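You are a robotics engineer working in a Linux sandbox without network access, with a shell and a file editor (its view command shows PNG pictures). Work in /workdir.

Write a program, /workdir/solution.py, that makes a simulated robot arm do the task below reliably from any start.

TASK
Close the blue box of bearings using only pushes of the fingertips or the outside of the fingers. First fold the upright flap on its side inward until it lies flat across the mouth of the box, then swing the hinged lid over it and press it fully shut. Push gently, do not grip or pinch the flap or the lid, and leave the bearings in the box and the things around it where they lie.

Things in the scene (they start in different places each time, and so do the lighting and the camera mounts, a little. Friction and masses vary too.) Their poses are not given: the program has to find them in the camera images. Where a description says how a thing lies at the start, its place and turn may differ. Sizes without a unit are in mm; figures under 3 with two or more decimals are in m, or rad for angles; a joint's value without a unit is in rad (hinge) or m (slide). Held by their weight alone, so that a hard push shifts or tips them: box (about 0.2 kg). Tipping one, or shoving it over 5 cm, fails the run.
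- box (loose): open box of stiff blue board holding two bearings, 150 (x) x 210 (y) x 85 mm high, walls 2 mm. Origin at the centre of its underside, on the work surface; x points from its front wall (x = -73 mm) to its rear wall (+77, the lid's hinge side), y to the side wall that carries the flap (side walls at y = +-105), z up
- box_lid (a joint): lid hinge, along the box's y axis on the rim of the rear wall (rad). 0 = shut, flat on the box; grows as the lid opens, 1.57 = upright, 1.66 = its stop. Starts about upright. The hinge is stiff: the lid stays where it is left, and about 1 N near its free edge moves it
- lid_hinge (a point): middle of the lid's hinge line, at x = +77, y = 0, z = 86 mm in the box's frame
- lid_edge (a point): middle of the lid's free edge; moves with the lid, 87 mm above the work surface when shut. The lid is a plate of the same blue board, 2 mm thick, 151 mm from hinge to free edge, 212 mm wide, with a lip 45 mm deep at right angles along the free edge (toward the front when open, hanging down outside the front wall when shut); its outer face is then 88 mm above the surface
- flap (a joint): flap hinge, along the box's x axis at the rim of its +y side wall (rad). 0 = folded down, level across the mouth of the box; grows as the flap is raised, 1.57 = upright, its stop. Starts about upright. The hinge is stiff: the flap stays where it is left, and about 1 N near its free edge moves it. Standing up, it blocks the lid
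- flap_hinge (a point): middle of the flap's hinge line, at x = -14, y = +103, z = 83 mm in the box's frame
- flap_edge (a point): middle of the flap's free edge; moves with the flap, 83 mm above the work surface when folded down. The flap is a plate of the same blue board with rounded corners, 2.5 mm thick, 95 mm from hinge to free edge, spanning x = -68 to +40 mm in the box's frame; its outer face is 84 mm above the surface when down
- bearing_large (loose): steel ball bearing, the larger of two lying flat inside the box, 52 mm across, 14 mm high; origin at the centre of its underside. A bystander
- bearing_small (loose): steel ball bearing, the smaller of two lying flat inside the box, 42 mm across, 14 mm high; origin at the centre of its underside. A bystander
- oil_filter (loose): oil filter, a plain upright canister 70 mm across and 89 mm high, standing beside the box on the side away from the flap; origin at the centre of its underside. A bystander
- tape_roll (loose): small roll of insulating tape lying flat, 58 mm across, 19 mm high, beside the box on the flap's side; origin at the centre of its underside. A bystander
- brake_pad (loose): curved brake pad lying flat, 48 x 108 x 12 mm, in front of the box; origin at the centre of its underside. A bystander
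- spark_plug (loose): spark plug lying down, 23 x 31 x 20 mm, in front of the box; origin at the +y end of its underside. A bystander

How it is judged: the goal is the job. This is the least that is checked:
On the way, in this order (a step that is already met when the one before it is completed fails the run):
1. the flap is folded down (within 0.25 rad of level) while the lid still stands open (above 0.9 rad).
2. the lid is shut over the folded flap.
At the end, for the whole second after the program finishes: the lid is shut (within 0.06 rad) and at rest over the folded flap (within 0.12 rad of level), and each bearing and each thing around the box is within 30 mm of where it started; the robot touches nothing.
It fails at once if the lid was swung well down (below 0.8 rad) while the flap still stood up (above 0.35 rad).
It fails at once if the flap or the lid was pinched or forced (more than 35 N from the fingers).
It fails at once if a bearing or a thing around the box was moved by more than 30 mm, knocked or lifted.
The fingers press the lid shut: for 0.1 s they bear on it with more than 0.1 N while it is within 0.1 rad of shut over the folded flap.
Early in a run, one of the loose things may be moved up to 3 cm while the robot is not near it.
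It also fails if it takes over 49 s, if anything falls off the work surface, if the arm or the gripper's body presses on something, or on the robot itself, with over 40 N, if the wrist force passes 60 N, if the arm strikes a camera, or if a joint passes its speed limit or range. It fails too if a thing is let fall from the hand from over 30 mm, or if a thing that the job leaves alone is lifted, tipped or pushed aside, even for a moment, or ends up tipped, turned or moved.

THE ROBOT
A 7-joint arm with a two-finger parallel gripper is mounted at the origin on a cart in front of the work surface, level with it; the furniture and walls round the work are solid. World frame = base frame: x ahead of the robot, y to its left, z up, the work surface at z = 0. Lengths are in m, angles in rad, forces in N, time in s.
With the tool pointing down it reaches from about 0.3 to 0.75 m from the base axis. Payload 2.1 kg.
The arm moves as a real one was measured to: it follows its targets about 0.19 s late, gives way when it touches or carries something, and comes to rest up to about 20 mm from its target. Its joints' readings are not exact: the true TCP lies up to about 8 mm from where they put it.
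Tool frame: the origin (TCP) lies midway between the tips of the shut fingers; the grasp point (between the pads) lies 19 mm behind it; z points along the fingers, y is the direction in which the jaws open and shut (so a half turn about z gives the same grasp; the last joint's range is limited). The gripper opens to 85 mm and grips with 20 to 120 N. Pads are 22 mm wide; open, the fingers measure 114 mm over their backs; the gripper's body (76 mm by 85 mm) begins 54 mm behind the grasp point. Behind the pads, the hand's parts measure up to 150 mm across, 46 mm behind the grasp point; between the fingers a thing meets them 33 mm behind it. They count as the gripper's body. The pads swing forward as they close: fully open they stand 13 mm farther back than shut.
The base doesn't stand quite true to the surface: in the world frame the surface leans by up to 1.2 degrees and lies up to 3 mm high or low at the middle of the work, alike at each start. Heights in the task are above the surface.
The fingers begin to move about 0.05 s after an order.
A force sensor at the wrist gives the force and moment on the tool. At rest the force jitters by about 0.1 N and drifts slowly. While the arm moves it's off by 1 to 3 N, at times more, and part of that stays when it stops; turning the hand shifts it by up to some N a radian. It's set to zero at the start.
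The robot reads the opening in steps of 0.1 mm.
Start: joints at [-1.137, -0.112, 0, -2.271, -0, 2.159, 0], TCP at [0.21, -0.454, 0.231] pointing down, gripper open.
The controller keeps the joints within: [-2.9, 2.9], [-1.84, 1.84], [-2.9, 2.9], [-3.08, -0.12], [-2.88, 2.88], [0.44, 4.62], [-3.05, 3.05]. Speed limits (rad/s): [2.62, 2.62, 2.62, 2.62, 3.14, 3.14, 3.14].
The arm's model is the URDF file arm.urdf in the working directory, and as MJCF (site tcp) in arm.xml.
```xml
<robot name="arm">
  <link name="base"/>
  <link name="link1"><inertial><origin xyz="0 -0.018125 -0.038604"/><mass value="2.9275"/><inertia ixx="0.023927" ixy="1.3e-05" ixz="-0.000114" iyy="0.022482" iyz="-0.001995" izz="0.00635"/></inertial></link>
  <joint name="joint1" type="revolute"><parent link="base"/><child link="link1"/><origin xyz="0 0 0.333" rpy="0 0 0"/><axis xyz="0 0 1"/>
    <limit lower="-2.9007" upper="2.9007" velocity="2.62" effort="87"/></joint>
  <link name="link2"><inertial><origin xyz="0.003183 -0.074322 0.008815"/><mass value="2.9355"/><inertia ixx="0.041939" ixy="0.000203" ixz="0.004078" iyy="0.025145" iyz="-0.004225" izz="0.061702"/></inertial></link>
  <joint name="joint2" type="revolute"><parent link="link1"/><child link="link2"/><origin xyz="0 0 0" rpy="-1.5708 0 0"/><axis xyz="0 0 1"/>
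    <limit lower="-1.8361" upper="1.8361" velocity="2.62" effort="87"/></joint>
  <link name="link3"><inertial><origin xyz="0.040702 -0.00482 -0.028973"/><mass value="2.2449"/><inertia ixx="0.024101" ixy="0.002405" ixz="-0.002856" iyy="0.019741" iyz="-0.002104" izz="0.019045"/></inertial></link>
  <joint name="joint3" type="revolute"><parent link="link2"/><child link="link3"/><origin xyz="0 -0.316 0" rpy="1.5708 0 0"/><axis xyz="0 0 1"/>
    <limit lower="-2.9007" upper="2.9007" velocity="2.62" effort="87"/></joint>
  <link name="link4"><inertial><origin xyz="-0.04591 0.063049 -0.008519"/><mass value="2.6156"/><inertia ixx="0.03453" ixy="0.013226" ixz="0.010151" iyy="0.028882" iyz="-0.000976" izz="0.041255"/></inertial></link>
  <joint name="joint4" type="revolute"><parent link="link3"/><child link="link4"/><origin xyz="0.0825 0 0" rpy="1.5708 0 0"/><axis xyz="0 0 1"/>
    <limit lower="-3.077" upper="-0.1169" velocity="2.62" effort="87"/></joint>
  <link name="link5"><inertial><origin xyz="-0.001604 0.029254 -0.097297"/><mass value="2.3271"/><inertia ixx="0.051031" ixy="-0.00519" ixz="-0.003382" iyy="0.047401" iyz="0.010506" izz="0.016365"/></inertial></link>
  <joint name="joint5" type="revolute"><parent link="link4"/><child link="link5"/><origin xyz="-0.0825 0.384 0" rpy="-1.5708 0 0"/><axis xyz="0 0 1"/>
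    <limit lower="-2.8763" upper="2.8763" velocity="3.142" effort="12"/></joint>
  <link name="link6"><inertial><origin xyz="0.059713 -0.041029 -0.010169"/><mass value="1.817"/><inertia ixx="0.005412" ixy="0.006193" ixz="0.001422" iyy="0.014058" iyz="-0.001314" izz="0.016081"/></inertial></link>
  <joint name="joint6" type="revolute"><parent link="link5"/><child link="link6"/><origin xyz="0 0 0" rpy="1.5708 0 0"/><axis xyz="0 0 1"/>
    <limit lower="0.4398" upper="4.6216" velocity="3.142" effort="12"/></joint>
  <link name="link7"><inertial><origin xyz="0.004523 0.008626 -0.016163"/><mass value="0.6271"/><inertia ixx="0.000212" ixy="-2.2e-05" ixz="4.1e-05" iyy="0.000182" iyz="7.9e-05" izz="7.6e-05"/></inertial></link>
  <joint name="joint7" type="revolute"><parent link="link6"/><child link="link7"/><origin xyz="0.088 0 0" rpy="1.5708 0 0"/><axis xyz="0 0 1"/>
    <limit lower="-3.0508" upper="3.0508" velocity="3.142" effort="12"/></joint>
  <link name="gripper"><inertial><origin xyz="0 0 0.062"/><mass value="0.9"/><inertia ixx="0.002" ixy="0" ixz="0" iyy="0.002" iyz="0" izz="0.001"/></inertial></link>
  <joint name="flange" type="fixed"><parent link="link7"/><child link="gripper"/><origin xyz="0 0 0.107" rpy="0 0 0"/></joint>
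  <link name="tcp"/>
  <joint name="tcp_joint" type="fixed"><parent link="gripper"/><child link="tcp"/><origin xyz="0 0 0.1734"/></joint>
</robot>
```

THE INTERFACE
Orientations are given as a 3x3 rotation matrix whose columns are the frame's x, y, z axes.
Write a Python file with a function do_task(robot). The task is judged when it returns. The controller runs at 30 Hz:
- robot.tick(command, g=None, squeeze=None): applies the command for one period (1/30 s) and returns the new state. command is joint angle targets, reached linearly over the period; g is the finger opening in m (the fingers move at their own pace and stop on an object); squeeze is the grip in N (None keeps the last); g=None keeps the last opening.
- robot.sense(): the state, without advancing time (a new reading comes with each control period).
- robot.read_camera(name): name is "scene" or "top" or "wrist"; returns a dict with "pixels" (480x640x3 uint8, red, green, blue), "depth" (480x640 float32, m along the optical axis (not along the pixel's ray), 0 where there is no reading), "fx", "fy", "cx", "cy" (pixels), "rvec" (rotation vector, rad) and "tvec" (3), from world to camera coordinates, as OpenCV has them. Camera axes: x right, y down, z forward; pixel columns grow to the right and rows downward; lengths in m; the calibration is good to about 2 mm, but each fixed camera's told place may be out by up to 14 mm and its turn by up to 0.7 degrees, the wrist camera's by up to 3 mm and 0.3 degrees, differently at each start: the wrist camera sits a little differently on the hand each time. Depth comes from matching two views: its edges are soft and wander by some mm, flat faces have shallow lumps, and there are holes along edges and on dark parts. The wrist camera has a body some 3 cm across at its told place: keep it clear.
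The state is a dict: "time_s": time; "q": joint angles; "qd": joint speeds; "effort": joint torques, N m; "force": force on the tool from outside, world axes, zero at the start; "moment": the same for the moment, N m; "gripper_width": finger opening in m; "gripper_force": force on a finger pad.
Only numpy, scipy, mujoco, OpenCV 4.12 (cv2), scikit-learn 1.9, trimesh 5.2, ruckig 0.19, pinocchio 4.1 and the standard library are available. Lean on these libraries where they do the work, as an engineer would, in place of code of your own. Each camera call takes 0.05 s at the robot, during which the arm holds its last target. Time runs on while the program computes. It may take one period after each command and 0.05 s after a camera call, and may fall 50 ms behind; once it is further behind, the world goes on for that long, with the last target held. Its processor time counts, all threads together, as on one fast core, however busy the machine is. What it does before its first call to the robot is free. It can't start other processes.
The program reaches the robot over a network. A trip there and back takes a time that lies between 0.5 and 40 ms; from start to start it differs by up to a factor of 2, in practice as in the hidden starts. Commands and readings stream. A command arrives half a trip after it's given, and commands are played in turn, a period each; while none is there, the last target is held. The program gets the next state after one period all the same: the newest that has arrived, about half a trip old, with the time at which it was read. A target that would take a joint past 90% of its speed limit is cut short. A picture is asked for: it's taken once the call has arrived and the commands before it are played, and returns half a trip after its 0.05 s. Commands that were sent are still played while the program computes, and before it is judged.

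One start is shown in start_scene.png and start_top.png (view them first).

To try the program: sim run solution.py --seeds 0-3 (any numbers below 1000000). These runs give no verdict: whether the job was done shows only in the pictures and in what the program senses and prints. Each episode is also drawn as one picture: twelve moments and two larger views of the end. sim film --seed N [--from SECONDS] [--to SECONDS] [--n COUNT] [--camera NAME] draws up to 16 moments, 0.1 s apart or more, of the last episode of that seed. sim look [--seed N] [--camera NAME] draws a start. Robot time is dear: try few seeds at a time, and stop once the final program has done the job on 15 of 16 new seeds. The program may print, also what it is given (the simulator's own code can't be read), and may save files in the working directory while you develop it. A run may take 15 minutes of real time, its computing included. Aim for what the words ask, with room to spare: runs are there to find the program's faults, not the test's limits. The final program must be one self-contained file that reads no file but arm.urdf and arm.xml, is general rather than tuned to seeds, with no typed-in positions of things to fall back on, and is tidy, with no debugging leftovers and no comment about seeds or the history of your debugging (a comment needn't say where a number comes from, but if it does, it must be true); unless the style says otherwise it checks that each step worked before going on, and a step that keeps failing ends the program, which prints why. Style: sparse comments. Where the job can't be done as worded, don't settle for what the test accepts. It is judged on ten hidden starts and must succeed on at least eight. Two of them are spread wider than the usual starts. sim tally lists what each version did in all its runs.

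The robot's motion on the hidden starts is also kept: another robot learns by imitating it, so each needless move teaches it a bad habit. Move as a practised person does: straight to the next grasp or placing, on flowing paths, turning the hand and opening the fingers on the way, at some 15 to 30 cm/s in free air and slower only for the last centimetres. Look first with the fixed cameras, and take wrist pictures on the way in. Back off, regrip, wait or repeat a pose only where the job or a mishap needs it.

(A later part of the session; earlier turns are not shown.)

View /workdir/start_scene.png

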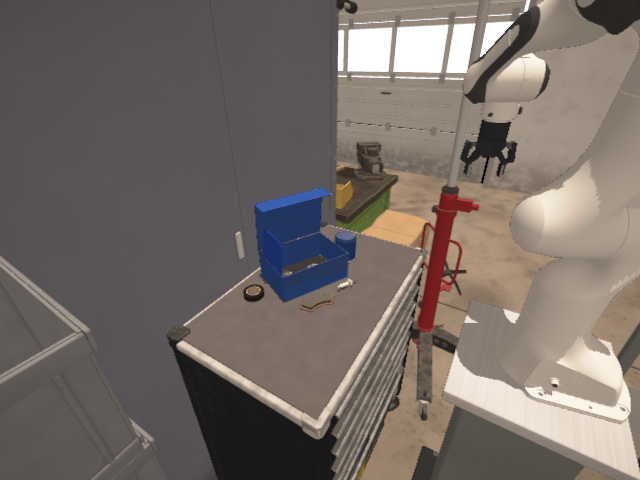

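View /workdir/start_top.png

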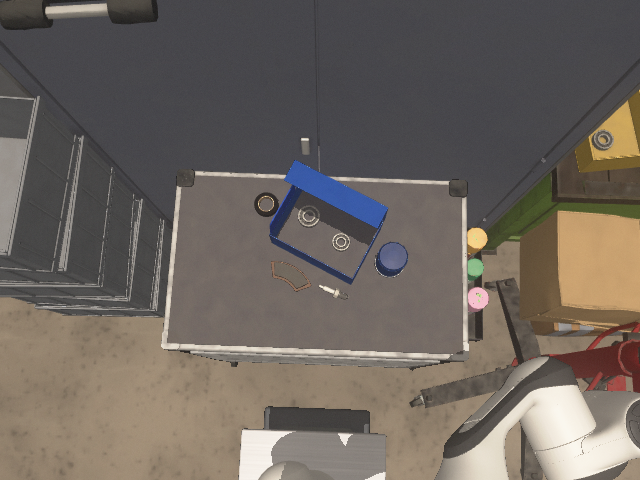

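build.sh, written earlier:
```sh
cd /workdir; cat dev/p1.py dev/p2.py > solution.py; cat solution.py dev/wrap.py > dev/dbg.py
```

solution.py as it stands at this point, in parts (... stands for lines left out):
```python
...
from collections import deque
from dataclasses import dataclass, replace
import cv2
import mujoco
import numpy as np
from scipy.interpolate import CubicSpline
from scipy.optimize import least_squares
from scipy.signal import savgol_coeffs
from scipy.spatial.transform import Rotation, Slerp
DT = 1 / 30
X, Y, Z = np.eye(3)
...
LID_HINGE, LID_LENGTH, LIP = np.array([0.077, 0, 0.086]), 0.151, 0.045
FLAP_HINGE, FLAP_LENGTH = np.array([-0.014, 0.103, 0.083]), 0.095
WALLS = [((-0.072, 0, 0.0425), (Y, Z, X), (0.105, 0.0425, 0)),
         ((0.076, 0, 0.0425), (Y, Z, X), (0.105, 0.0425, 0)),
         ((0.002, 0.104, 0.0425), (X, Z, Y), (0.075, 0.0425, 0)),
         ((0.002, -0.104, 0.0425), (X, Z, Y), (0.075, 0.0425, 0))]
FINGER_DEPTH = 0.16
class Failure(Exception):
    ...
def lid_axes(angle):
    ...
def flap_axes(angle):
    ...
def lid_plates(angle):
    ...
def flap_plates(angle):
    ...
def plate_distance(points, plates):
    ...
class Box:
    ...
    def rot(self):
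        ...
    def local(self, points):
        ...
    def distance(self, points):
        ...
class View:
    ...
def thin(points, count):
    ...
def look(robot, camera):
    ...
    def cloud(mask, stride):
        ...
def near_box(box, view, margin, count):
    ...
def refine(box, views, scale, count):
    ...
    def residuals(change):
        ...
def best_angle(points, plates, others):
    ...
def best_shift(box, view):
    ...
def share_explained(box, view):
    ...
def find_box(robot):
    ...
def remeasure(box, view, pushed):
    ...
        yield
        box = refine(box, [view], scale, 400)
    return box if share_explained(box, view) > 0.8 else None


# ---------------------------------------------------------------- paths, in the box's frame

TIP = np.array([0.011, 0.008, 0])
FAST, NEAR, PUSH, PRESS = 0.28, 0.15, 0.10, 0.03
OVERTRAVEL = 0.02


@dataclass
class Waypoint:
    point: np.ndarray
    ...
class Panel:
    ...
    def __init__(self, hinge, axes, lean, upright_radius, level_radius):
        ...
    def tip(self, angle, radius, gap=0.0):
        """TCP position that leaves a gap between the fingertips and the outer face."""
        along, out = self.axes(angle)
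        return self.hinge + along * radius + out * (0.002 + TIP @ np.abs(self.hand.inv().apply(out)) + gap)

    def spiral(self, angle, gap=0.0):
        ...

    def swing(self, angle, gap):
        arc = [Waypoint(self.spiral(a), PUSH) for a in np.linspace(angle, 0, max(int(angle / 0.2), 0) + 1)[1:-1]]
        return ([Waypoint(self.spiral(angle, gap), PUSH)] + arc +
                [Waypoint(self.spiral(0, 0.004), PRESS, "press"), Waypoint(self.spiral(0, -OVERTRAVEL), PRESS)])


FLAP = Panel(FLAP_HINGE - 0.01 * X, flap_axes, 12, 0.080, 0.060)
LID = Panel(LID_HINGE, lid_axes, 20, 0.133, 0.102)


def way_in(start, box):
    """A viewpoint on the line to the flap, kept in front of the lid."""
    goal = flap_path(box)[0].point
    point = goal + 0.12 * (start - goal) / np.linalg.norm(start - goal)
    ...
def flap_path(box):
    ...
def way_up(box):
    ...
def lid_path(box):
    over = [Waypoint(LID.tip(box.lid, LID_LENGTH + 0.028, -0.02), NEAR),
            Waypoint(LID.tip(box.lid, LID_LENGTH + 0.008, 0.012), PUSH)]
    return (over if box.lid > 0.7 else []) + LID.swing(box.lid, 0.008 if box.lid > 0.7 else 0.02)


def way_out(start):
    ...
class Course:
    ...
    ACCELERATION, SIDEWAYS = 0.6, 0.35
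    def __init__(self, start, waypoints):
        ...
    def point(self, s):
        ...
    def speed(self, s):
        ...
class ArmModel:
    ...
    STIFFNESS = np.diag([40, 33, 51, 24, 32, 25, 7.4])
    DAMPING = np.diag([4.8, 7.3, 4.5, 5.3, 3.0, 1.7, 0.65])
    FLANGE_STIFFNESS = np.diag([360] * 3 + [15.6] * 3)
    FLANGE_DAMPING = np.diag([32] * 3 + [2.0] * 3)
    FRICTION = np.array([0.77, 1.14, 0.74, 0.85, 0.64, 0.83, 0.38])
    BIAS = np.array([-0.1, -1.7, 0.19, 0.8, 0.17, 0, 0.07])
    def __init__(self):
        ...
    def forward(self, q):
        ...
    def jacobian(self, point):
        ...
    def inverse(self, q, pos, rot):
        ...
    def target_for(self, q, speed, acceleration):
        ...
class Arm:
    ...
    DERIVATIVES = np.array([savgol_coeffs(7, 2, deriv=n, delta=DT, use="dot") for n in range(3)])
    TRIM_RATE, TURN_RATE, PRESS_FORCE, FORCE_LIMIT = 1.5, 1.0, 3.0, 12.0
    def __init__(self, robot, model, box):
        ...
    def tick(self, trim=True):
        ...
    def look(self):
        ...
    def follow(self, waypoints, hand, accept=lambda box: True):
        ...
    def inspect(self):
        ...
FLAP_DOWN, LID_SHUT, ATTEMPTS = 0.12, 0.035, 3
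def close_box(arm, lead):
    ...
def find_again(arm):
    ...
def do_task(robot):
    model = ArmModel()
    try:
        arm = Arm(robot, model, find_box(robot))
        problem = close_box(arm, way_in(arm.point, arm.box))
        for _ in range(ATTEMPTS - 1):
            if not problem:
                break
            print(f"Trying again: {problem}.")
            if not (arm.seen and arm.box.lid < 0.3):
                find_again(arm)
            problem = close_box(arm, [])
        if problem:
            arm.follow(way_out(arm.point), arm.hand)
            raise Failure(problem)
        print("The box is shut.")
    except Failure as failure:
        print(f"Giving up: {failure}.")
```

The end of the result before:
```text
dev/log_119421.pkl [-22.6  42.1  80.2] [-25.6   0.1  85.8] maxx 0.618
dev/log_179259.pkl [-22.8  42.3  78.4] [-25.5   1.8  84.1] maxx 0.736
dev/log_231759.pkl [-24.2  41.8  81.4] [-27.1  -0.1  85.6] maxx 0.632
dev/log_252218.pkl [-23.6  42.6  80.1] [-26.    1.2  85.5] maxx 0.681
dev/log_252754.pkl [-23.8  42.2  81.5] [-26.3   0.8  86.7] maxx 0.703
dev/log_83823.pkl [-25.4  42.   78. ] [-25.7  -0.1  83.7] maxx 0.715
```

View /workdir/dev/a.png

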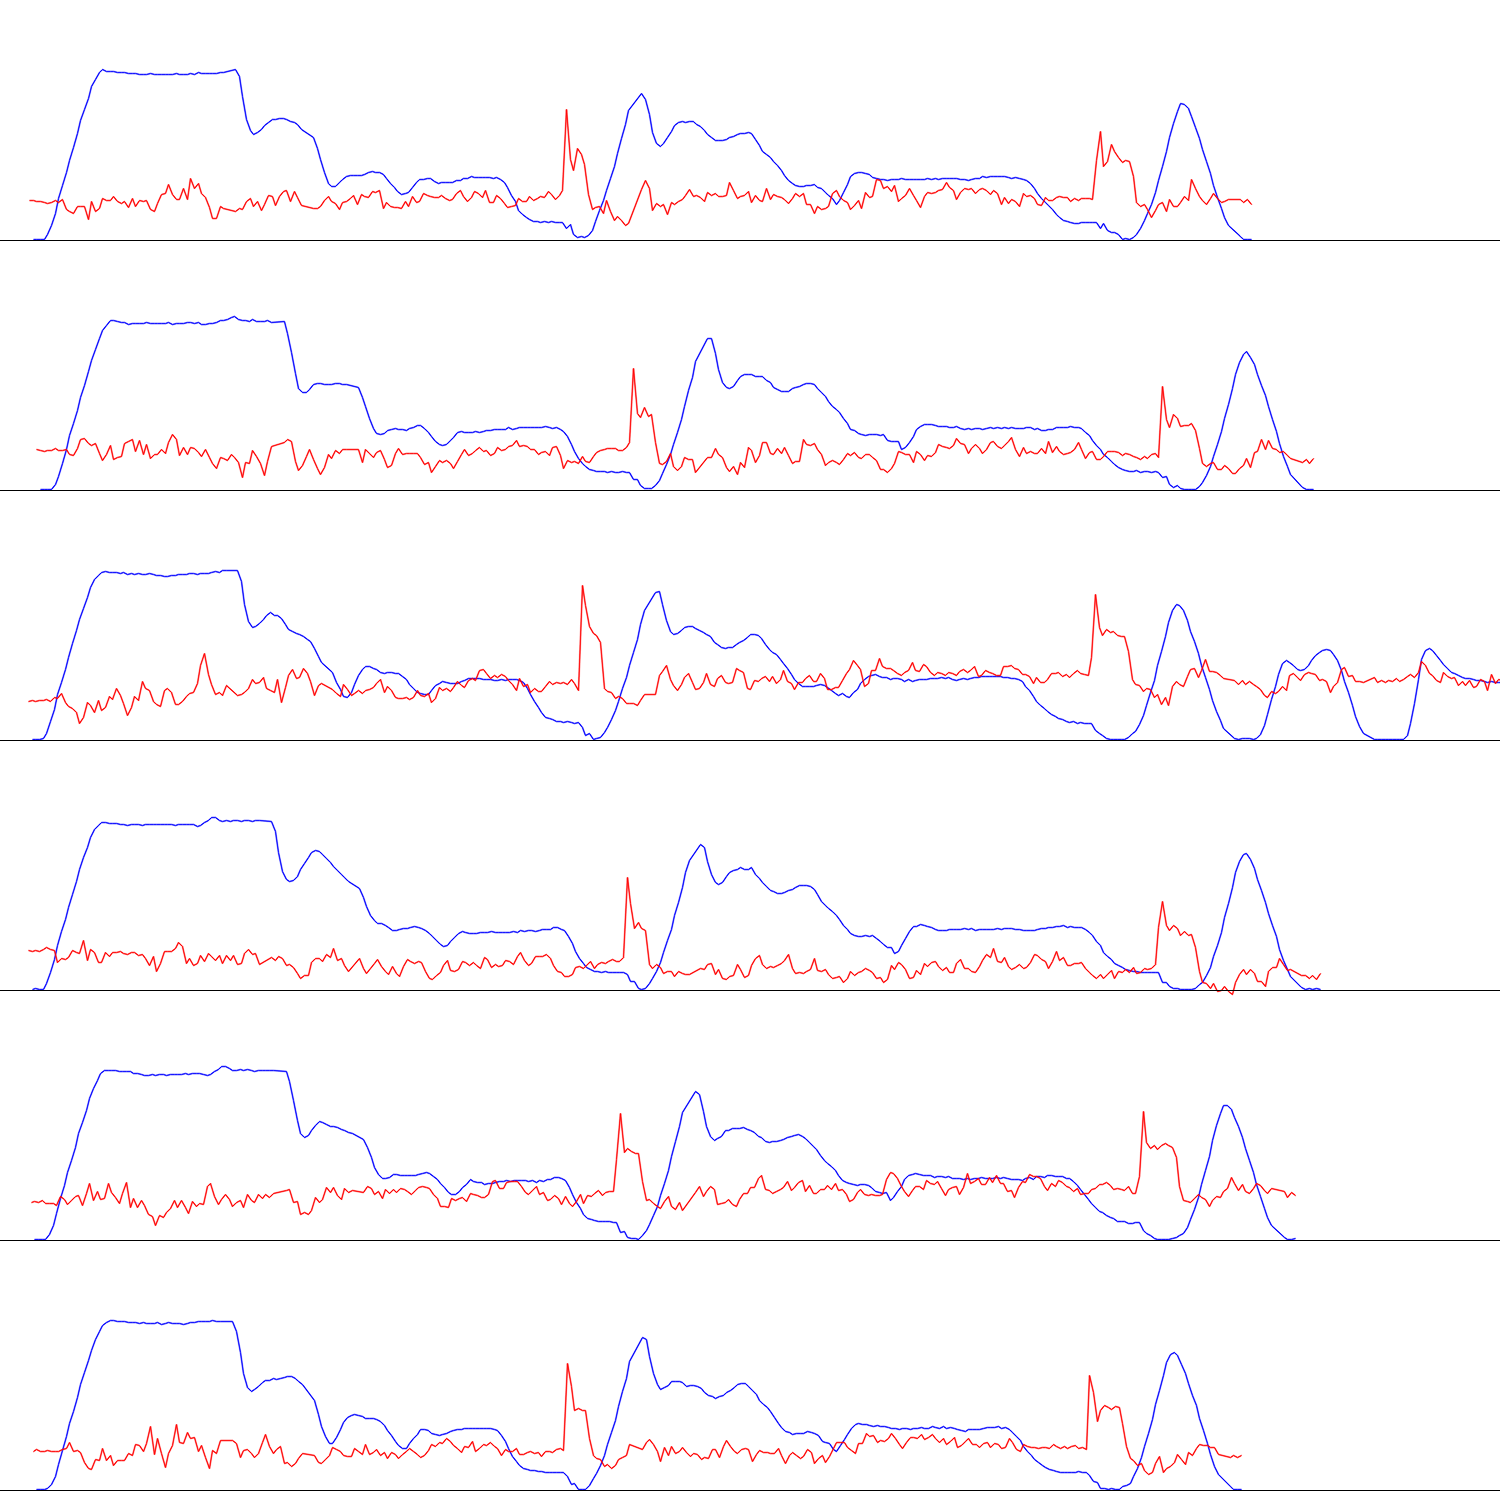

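```bash
cd /workdir/dev; python - <<'E'
s=open('p2.py').read()
s=s.replace('''TIP = np.array([0.011, 0.008, 0])
''','''TIP_HALF_SIZE = np.array([0.011, 0.008, 0])
TIP_DROP = 0.005  # measured: contact comes this much lower than the wrist camera predicts
''').replace('''        return self.hinge + along * radius + out * (0.002 + TIP @ np.abs(self.hand.inv().apply(out)) + gap)
''','''        standoff = 0.002 + TIP_HALF_SIZE @ np.abs(self.hand.inv().apply(out)) + gap
        return self.hinge + along * radius + out * standoff - TIP_DROP * Z
''').replace("LID_LENGTH + 0.028, -0.02","LID_LENGTH + 0.03, -0.02").replace("LID_LENGTH + 0.008, 0.012","LID_LENGTH + 0.01, 0.012").replace("0.133, 0.102","0.135, 0.104").replace("0.080, 0.060","0.081, 0.061")
s=s.replace('print("The box is shut.")','print(f"The box is shut: flap at {arm.box.flap:.2f} rad, lid at {arm.box.lid:.2f} rad.")')
open('p2.py','w').write(s)
E
sh build.sh; cat > fault.py <<'E'

_sw=Panel.swing; _n={}
def _swing(self,angle,gap):
    p=_sw(self,angle,gap); k=_n[id(self)]=_n.get(id(self),0)+1
    if self is FLAP and k==2: return p[:-4]
    if self is LID and k==2: return p[:-3]+[Waypoint(self.spiral(0.15),PRESS)]
    return p
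Panel.swing=_swing
E
cat dbg.py fault.py > f1.py
cat > fault2.py <<'E'

_fb=find_box
def find_box(r):
    b=_fb(r); b.pos=b.pos+[0.028,0.012,0]; return b
_r0=_rem; _c=[0]
def _rem(box,view,p):
    b=yield from _r0(box,view,p); _c[0]+=1
    return None if _c[0]==2 else b
E
cat dbg.py fault2.py > f2.py; cd ..; sim run dev/f1.py --seeds 4; sim run dev/f2.py --seeds 5; sim tally
```

```text
seed 4: ran (19.02 s, 0.08 s of it while the program computed)
  peaks (forces smoothed over 0.04 s; joint_speed as a share of its limit): {'wrist_N': 6.9, 'joint_speed': 0.27}
  printed:
    Trying again: the flap was not seen to lie flat.
    Trying again: the lid is still 0.12 rad open.
    The box is shut: flap at -0.02 rad, lid at -0.01 rad.
    fixed [ 0.566 -0.049  0.002] [ 0.003  0.005 -0.287] flap 1.41 lid 1.52
    t=2.29 wrist [ 0.577 -0.061  0.008] [ 0.002 -0.011 -0.316] flap 1.398 lid 1.521 share 1.00
    t=2.97 wrist [ 0.578 -0.056  0.009] [ 0.005 -0.014 -0.315] flap 1.382 lid 1.521 share 1.00
    t=4.43 arrived at [-0.024  0.055  0.122] F [ 2.485 -2.795  0.512]
    t=4.95 wrist [ 0.578 -0.053  0.008] [ 0.002 -0.013 -0.312] flap 0.577 lid 1.488 share 1.00
    t=5.22 called off at [-0.025  0.011  0.208] F [ 2.116 -1.603 -0.171]
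    t=6.18 arrived at [-0.085  0.02   0.26 ] F [ 1.19  -0.981  0.409]
    t=6.46 wrist [ 0.579 -0.055  0.009] [ 0.007 -0.012 -0.314] flap 0.591 lid 1.520 share 1.00
    t=9.12 pressed at [-0.024  0.042  0.075] F [ 0.246 -2.806  7.122]
    t=9.80 wrist [ 0.578 -0.053  0.008] [ 0.003 -0.014 -0.318] flap -0.024 lid 1.468 share 1.00
    t=13.30 arrived at [-0.025  0.     0.104] F [ 1.392 -0.809  1.037]
    t=14.20 arrived at [-0.045  0.     0.185] F [ 1.574 -2.078  1.065]
    t=14.47 wrist [ 0.577 -0.051  0.008] [ 0.009 -0.007 -0.315] flap -0.024 lid 0.119 share 1.00
    t=16.18 pressed at [-0.028  0.     0.081] F [-1.946 -1.505  7.541]
    t=17.18 arrived at [-0.045  0.     0.185] F [ 1.793 -1.331  0.738]
    t=17.46 wrist [ 0.577 -0.053  0.008] [ 0.009 -0.004 -0.318] flap -0.024 lid -0.013 share 1.00
    dev/log_434734.pkl
seed 4 drawn, picture: /workdir/pics/film_16_4.png
1 run
seed 5: ran (14.94 s, 0.07 s of it while the program computed)
  peaks (forces smoothed over 0.04 s; joint_speed as a share of its limit): {'wrist_N': 6.86, 'joint_speed': 0.27}
  printed:
    Trying again: the push on the flap was called off.
    The box is shut: flap at -0.01 rad, lid at -0.01 rad.
    fixed [ 0.572 -0.012  0.   ] [-0.002 -0.002 -0.552] flap 1.19 lid 1.53
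    t=2.37 wrist [ 0.544 -0.03   0.006] [ 0.009 -0.01  -0.577] flap 1.173 lid 1.532 share 1.00
    t=3.12 REJECTED
    t=3.32 called off at [-0.023  0.08   0.194] F [-3.128 -1.522  0.328]
    t=4.48 arrived at [-0.085  0.02   0.26 ] F [-3.758  0.058 -0.971]
    t=4.77 wrist [ 0.544 -0.029  0.006] [ 0.012 -0.015 -0.573] flap 1.173 lid 1.548 share 1.00
    t=5.78 wrist [ 0.544 -0.027  0.005] [ 0.012 -0.013 -0.573] flap 1.220 lid 1.537 share 1.00
    t=7.72 pressed at [-0.024  0.042  0.079] F [-6.638 -0.559  8.968]
    t=8.40 wrist [ 0.543 -0.024  0.005] [ 0.012 -0.01  -0.573] flap -0.009 lid 1.554 share 1.00
    t=12.13 pressed at [-0.027 -0.     0.085] F [-6.194 -0.332  6.91 ]
    t=13.10 arrived at [-0.045  0.     0.185] F [-3.828  1.341 -1.568]
    t=13.38 wrist [ 0.542 -0.024  0.005] [ 0.017 -0.006 -0.581] flap -0.009 lid -0.006 share 1.00
    dev/log_266605.pkl
seed 5 drawn, picture: /workdir/pics/film_17_5.png
1 run
version 1, dev/cap.py: 8 runs, on seeds 0-7; peak wrist force 0 N, highest fall 0 mm, largest shift of a thing to be left alone 0 mm
version 2, dev/dbg.py: 1 runs, on seeds 0; peak wrist force 5 N, highest fall 0 mm, largest shift of a thing to be left alone 22 mm
version 3, dev/dbg.py: 2 runs, on seeds 0-1; peak wrist force 8 N, highest fall 0 mm, largest shift of a thing to be left alone 3 mm
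version 4, dev/dbg.py: 4 runs, on seeds 2-3,6-7; peak wrist force 6 N, highest fall 0 mm, largest shift of a thing to be left alone 3 mm
version 5, dev/f1.py: 1 runs, on seeds 4; peak wrist force 7 N, highest fall 0 mm, largest shift of a thing to be left alone 2 mm
version 6, dev/f2.py: 1 runs, on seeds 5; peak wrist force 7 N, highest fall 0 mm, largest shift of a thing to be left alone 2 mm
The program as it stands hasn't run.
```

```bash
cd /workdir; sed -n 1,215p solution.py; sim run solution.py --seeds 100-107
```

```text
"""Close the box of bearings: fold the flap, then swing the lid shut, with shut fingers."""
from collections import deque
from dataclasses import dataclass, replace

import cv2
import mujoco
import numpy as np
from scipy.interpolate import CubicSpline
from scipy.optimize import least_squares
from scipy.signal import savgol_coeffs
from scipy.spatial.transform import Rotation, Slerp

DT = 1 / 30
X, Y, Z = np.eye(3)

# Box geometry, in the box's frame.
LID_HINGE, LID_LENGTH, LIP = np.array([0.077, 0, 0.086]), 0.151, 0.045
FLAP_HINGE, FLAP_LENGTH = np.array([-0.014, 0.103, 0.083]), 0.095
WALLS = [((-0.072, 0, 0.0425), (Y, Z, X), (0.105, 0.0425, 0)),
         ((0.076, 0, 0.0425), (Y, Z, X), (0.105, 0.0425, 0)),
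         ((0.002, 0.104, 0.0425), (X, Z, Y), (0.075, 0.0425, 0)),
         ((0.002, -0.104, 0.0425), (X, Z, Y), (0.075, 0.0425, 0))]

FINGER_DEPTH = 0.16


class Failure(Exception):
    pass


# ---------------------------------------------------------------- perception

def lid_axes(angle):
    """Directions from hinge to free edge, and out of the outer face."""
    c, s = np.cos(angle), np.sin(angle)
    return np.array([-c, 0, s]), np.array([s, 0, c])


def flap_axes(angle):
    c, s = np.cos(angle), np.sin(angle)
    return np.array([0, -c, s]), np.array([0, s, c])


def lid_plates(angle):
    along, out = lid_axes(angle)
    return [(LID_HINGE + along * LID_LENGTH / 2 + out * 0.001, (along, Y, out), (LID_LENGTH / 2, 0.106, 0)),
            (LID_HINGE + along * LID_LENGTH - out * LIP / 2, (out, Y, along), (LIP / 2, 0.106, 0))]


def flap_plates(angle):
    along, out = flap_axes(angle)
    return [(FLAP_HINGE + along * FLAP_LENGTH / 2, (along, X, out), (FLAP_LENGTH / 2, 0.054, 0))]


def plate_distance(points, plates):
    """Signed distance to the nearest of some rectangles (centre, axes, half sizes)."""
    centre, axes, half = (np.array(column) for column in zip(*plates))
    local = axes @ (points.T - centre[:, :, None])
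    square = (np.maximum(np.abs(local) - half[:, :, None], 0) ** 2).sum(1)
    nearest, each = square.argmin(0), np.arange(len(points))
    return np.copysign(np.sqrt(square[nearest, each]), local[nearest, 2, each])


@dataclass
class Box:
    pos: np.ndarray
    rpy: np.ndarray
    flap: float
    lid: float

    @property
    def rot(self):
        return Rotation.from_euler("xyz", self.rpy)

    def local(self, points):
        return (points - self.pos) @ self.rot.as_matrix()

    def distance(self, points):
        flap = flap_plates(self.flap) if self.lid > 0.3 else []
        return plate_distance(self.local(points), WALLS + flap + lid_plates(self.lid))


@dataclass
class View:
    blue: np.ndarray
    other: np.ndarray


def thin(points, count):
    return points[np.linspace(0, len(points) - 1, min(count, len(points))).astype(int)]


def look(robot, camera):
    """World points over the work surface, split into blue ones and the rest."""
    shot = robot.read_camera(camera)
    step = 4 if camera == "wrist" else 1
    kernel = np.ones((3, 3), np.uint8)
    depth = shot["depth"]
    smooth = cv2.morphologyEx(depth, cv2.MORPH_GRADIENT, kernel) < 0.04 * depth
    hsv = cv2.cvtColor(shot["pixels"], cv2.COLOR_RGB2HSV)
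    blue = cv2.inRange(hsv, (95, 125, 30), (125, 255, 255))
    if camera == "wrist":
        blue |= cv2.inRange(hsv, (90, 70, 90), (125, 255, 255))  # glare pales the board
        smooth &= depth > FINGER_DEPTH
    blue = cv2.erode(blue, kernel) > 0
    turn = cv2.Rodrigues(np.asarray(shot["rvec"], float))[0]

    def cloud(mask, stride):
        v, u = (stride * index for index in np.nonzero((mask & smooth)[::stride, ::stride]))
        rays = np.c_[(u - shot["cx"]) / shot["fx"], (v - shot["cy"]) / shot["fy"], np.ones(len(u))]
        points = (rays * depth[v, u, None] - shot["tvec"]) @ turn
        return points[np.all((points > (0.25, -0.45, -0.04)) & (points < (0.9, 0.45, 0.32)), axis=1)]

    return View(cloud(blue, step), cloud(~blue, 4 + step))


def near_box(box, view, margin, count):
    """The view's points on the box, and those on the surface around it."""
    blue = thin(view.blue, 4 * count)
    local = box.local(blue)
    inside = np.all((local > (-0.08 - margin, -0.107 - margin, 0.005)) &
                    (local < (0.095 + margin, 0.107 + margin, 0.25 + margin)), axis=1)
    local = box.local(view.other)
    level = (np.abs(local[:, 2]) < 0.025) & (np.abs(local[:, :2]).max(1) < 0.2) & (local[:, 0] < 0.06)
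    return thin(blue[inside], count), thin(view.other[level], count // 4)


def refine(box, views, scale, count):
    """Fit the box to one view, or to two whose cameras disagree by an unknown shift."""
    clouds = [near_box(box, view, 3 * scale, count) for view in views]
    start = np.r_[box.pos, box.rpy, box.flap, box.lid, np.zeros(3 * len(views) - 3)]
    prior = np.r_[start[:3], 0, 0, start[5:]]
    spread = np.r_[0.01, 0.01, 0.01, 0.002, 0.002, 0.1, 0.1, 0.05, [0.01] * (len(start) - 8)]

    def residuals(change):
        p = start + change * spread
        trial = Box(p[:3], p[3:6], p[6], p[7])
        shifts = (p[8:], -p[8:]) if len(views) == 2 else (0,)
        parts = [0.001 * (p - prior) / spread]
        for (blue, surface), shift in zip(clouds, shifts):
            parts += [trial.distance(blue + shift), trial.local(surface + shift)[:, 2]]
        return np.concatenate(parts)

    loss = "soft_l1" if scale > 0.01 else "cauchy"
    fit = least_squares(residuals, np.zeros_like(start), loss=loss, f_scale=scale / 1.5, max_nfev=6)
    p = start + fit.x * spread
    if len(views) == 2:
        for view, shift in zip(views, (p[8:], -p[8:])):
            view.blue, view.other = view.blue + shift, view.other + shift
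    return Box(p[:3], p[3:6], p[6], p[7])


def best_angle(points, plates, others):
    """Hinge angle that explains most of the points which the other plates do not."""
    points = points[np.abs(plate_distance(points, others)) > 0.006]
    angles = np.arange(0, 1.7, 0.05)
    votes = [np.exp(-(plate_distance(points, plates(a)) / 0.005) ** 2).sum() for a in angles]
    return angles[np.argmax(votes)], max(votes)


def best_shift(box, view):
    """Coarse search along the surface, for a box that is not where it was thought to be."""
    blue, surface = near_box(box, view, 0.05, 200)
    rise = np.median(box.local(surface)[:, 2]) if len(surface) else 0.0
    steps = np.linspace(-0.048, 0.048, 9)
    shifts = box.rot.apply([(x, y, rise) for x in steps for y in steps])
    distance = box.distance((blue - shifts[:, None]).reshape(-1, 3)).reshape(len(shifts), -1)
    votes = np.exp(-(distance / 0.008) ** 2).sum(1) - 100 * np.linalg.norm(shifts, axis=1)
    return shifts[np.argmax(votes)]


def share_explained(box, view):
    blue, _ = near_box(box, view, 0.015, 500)
    return np.mean(np.abs(box.distance(blue)) < 0.006) if len(blue) > 100 else 0.0


def find_box(robot):
    """First estimate from the fixed cameras, seeded by the raised lid's lip."""
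    for _ in range(3):
        top, scene = look(robot, "top"), look(robot, "scene")
        lip = top.blue[top.blue[:, 2] > 0.205]
        if len(lip) < 100:
            continue
        lip = lip[np.linalg.norm(lip - np.median(lip, 0), axis=1) < 0.13]
        centre = lip.mean(0)
        back = np.linalg.eigh(np.cov(lip[:, :2].T))[1][:, 0]
        body = np.vstack([top.blue, scene.blue])
        back *= np.sign(back @ (centre - body[body[:, 2] < 0.1].mean(0))[:2])
        box = Box(np.r_[centre[:2] - 0.055 * back, 0], np.r_[0, 0, np.arctan2(back[1], back[0])], 1.45, 1.57)
        for scale in (0.015, 0.008, 0.004, 0.003):
            box = refine(box, [top, scene], scale, 500)
        if min(share_explained(box, top), share_explained(box, scene)) > 0.6:
            return box
    raise Failure("the fixed cameras do not show an open box")


def remeasure(box, view, pushed):
    """Update the estimate from a wrist view, a slice of work per step. None if it fits badly.

    The angle of a panel that has been pushed is searched for afresh.
    """
    yield
    points = box.local(near_box(box, view, 0.02, 400)[0])
    if len(points) < 50:
        return None
    if pushed:
        plates, others = (lid_plates, WALLS) if pushed == "lid" else (flap_plates, WALLS + lid_plates(box.lid))
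        angle, votes = best_angle(points, plates, others)
        if votes < 12:
            return None
        box = replace(box, **{pushed: angle})
    else:
        box = replace(box, pos=box.pos + best_shift(box, view))
    for scale in (0.007, 0.003):
        yield
seed 100: ran (12.62 s, 0.06 s of it while the program computed)
  peaks (forces smoothed over 0.04 s; joint_speed as a share of its limit): {'wrist_N': 5.78, 'joint_speed': 0.26}
  printed:
    The box is shut: flap at -0.02 rad, lid at -0.01 rad.
seed 101: ran (12.44 s, 0.06 s of it while the program computed)
  peaks (forces smoothed over 0.04 s; joint_speed as a share of its limit): {'wrist_N': 6.43, 'joint_speed': 0.27}
  printed:
    The box is shut: flap at -0.01 rad, lid at -0.01 rad.
seed 102: ran (12.28 s, 0.05 s of it while the program computed)
  peaks (forces smoothed over 0.04 s; joint_speed as a share of its limit): {'wrist_N': 6.97, 'joint_speed': 0.27}
  printed:
    The box is shut: flap at -0.02 rad, lid at -0.01 rad.
seed 103: ran (12.22 s, 0.07 s of it while the program computed)
  peaks (forces smoothed over 0.04 s; joint_speed as a share of its limit): {'wrist_N': 7.02, 'joint_speed': 0.33}
  printed:
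    The box is shut: flap at -0.02 rad, lid at -0.01 rad.
seed 104: ran (12.86 s, 0.07 s of it while the program computed)
  peaks (forces smoothed over 0.04 s; joint_speed as a share of its limit): {'wrist_N': 6.65, 'joint_speed': 0.31}
  printed:
    The box is shut: flap at -0.02 rad, lid at -0.01 rad.
seed 105: ran (12.75 s, 0.08 s of it while the program computed)
  peaks (forces smoothed over 0.04 s; joint_speed as a share of its limit): {'wrist_N': 6.59, 'joint_speed': 0.28}
  printed:
    The box is shut: flap at -0.02 rad, lid at -0.01 rad.
seed 106: ran (12.47 s, 0.07 s of it while the program computed)
  peaks (forces smoothed over 0.04 s; joint_speed as a share of its limit): {'wrist_N': 7.02, 'joint_speed': 0.33}
  printed:
    The box is shut: flap at -0.01 rad, lid at -0.01 rad.
seed 107: ran (11.92 s, 0.06 s of it while the program computed)
  peaks (forces smoothed over 0.04 s; joint_speed as a share of its limit): {'wrist_N': 6.98, 'joint_speed': 0.37}
  printed:
    The box is shut: flap at -0.01 rad, lid at -0.01 rad.
seed 100 drawn, picture: /workdir/pics/film_25_100.png
seed 101 drawn, picture: /workdir/pics/film_25_101.png
seed 102 drawn, picture: /workdir/pics/film_25_102.png
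seed 103 drawn, picture: /workdir/pics/film_25_103.png
seed 104 drawn, picture: /workdir/pics/film_25_104.png
seed 105 drawn, picture: /workdir/pics/film_25_105.png
seed 106 drawn, picture: /workdir/pics/film_25_106.png
seed 107 drawn, picture: /workdir/pics/film_25_107.png
8 run
```

```bash
cd /workdir; sim run solution.py --seeds 108-115 | grep -v "printed:\|drawn"; sim tally; python - <<'E'
import cv2,glob,numpy as np
L=[]
for s in range(100,116):
    im=cv2.imread(glob.glob(f'pics/film_*_{s}.png')[0])
    a=cv2.resize(im[60:180,80:240],(240,180));w=cv2.resize(im[675:,:600],(240,180));t=np.hstack([a,w]);cv2.putText(t,str(s),(3,15),0,.5,(0,255,255));L.append(t)
cv2.imwrite('dev/a.png',np.vstack([np.hstack(L[i:i+4]) for i in range(0,16,4)]))
E
```

View /workdir/dev/a.png

```text
seed 108: ran (11.97 s, 0.06 s of it while the program computed)
  peaks (forces smoothed over 0.04 s; joint_speed as a share of its limit): {'wrist_N': 6.08, 'joint_speed': 0.27}
    The box is shut: flap at -0.02 rad, lid at -0.01 rad.
seed 109: ran (12.29 s, 0.05 s of it while the program computed)
  peaks (forces smoothed over 0.04 s; joint_speed as a share of its limit): {'wrist_N': 6.67, 'joint_speed': 0.34}
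    The box is shut: flap at -0.01 rad, lid at -0.01 rad.
seed 110: ran (12.54 s, 0.06 s of it while the program computed)
  peaks (forces smoothed over 0.04 s; joint_speed as a share of its limit): {'wrist_N': 6.6, 'joint_speed': 0.33}
    The box is shut: flap at -0.02 rad, lid at -0.01 rad.
seed 111: ran (11.9 s, 0.07 s of it while the program computed)
  peaks (forces smoothed over 0.04 s; joint_speed as a share of its limit): {'wrist_N': 7.32, 'joint_speed': 0.33}
    The box is shut: flap at -0.01 rad, lid at -0.01 rad.
seed 112: ran (12.52 s, 0.05 s of it while the program computed)
  peaks (forces smoothed over 0.04 s; joint_speed as a share of its limit): {'wrist_N': 5.89, 'joint_speed': 0.25}
    The box is shut: flap at -0.01 rad, lid at -0.01 rad.
seed 113: ran (12.16 s, 0.07 s of it while the program computed)
  peaks (forces smoothed over 0.04 s; joint_speed as a share of its limit): {'wrist_N': 8.11, 'joint_speed': 0.34}
    The box is shut: flap at -0.01 rad, lid at -0.01 rad.
seed 114: ran (12.12 s, 0.07 s of it while the program computed)
  peaks (forces smoothed over 0.04 s; joint_speed as a share of its limit): {'wrist_N': 7.76, 'joint_speed': 0.32}
    The box is shut: flap at -0.01 rad, lid at -0.01 rad.
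seed 115: ran (11.84 s)
  peaks (forces smoothed over 0.04 s; joint_speed as a share of its limit): {'wrist_N': 5.95, 'joint_speed': 0.26}
    The box is shut: flap at -0.02 rad, lid at -0.01 rad.
8 run
version 1, dev/cap.py: 8 runs, on seeds 0-7; peak wrist force 0 N, highest fall 0 mm, largest shift of a thing to be left alone 0 mm
version 2, dev/dbg.py: 1 runs, on seeds 0; peak wrist force 5 N, highest fall 0 mm, largest shift of a thing to be left alone 22 mm
version 3, dev/dbg.py: 2 runs, on seeds 0-1; peak wrist force 8 N, highest fall 0 mm, largest shift of a thing to be left alone 3 mm
version 4, dev/dbg.py: 4 runs, on seeds 2-3,6-7; peak wrist force 6 N, highest fall 0 mm, largest shift of a thing to be left alone 3 mm
version 5, dev/f1.py: 1 runs, on seeds 4; peak wrist force 7 N, highest fall 0 mm, largest shift of a thing to be left alone 2 mm
version 6, dev/f2.py: 1 runs, on seeds 5; peak wrist force 7 N, highest fall 0 mm, largest shift of a thing to be left alone 2 mm
version 7, solution.py as it stands: 16 runs, on seeds 100-115; peak wrist force 8 N, highest fall 0 mm, largest shift of a thing to be left alone 3 mm
```

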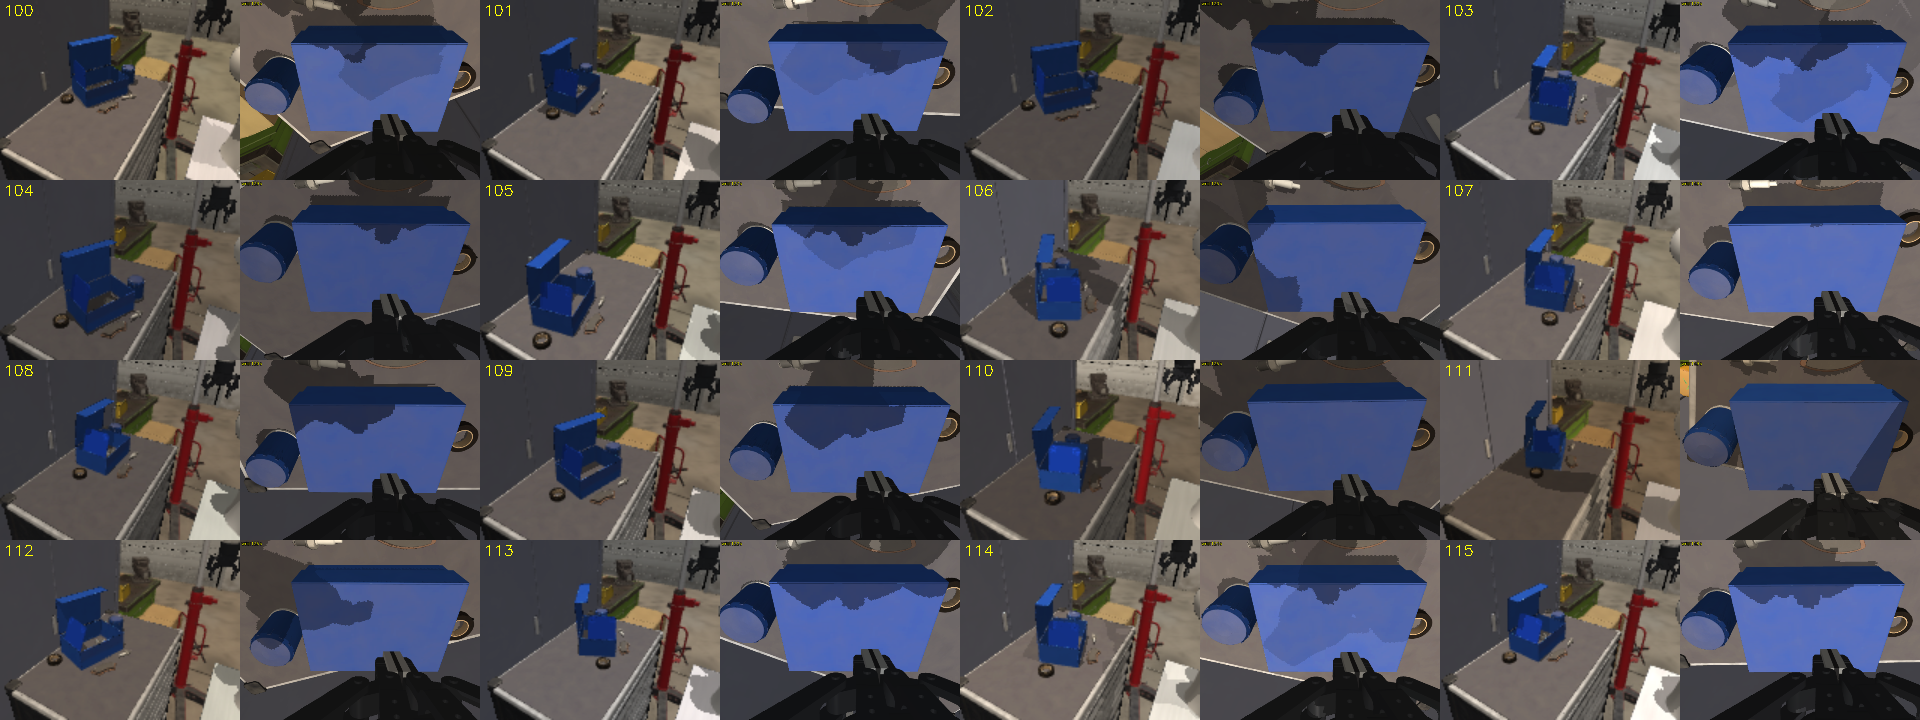

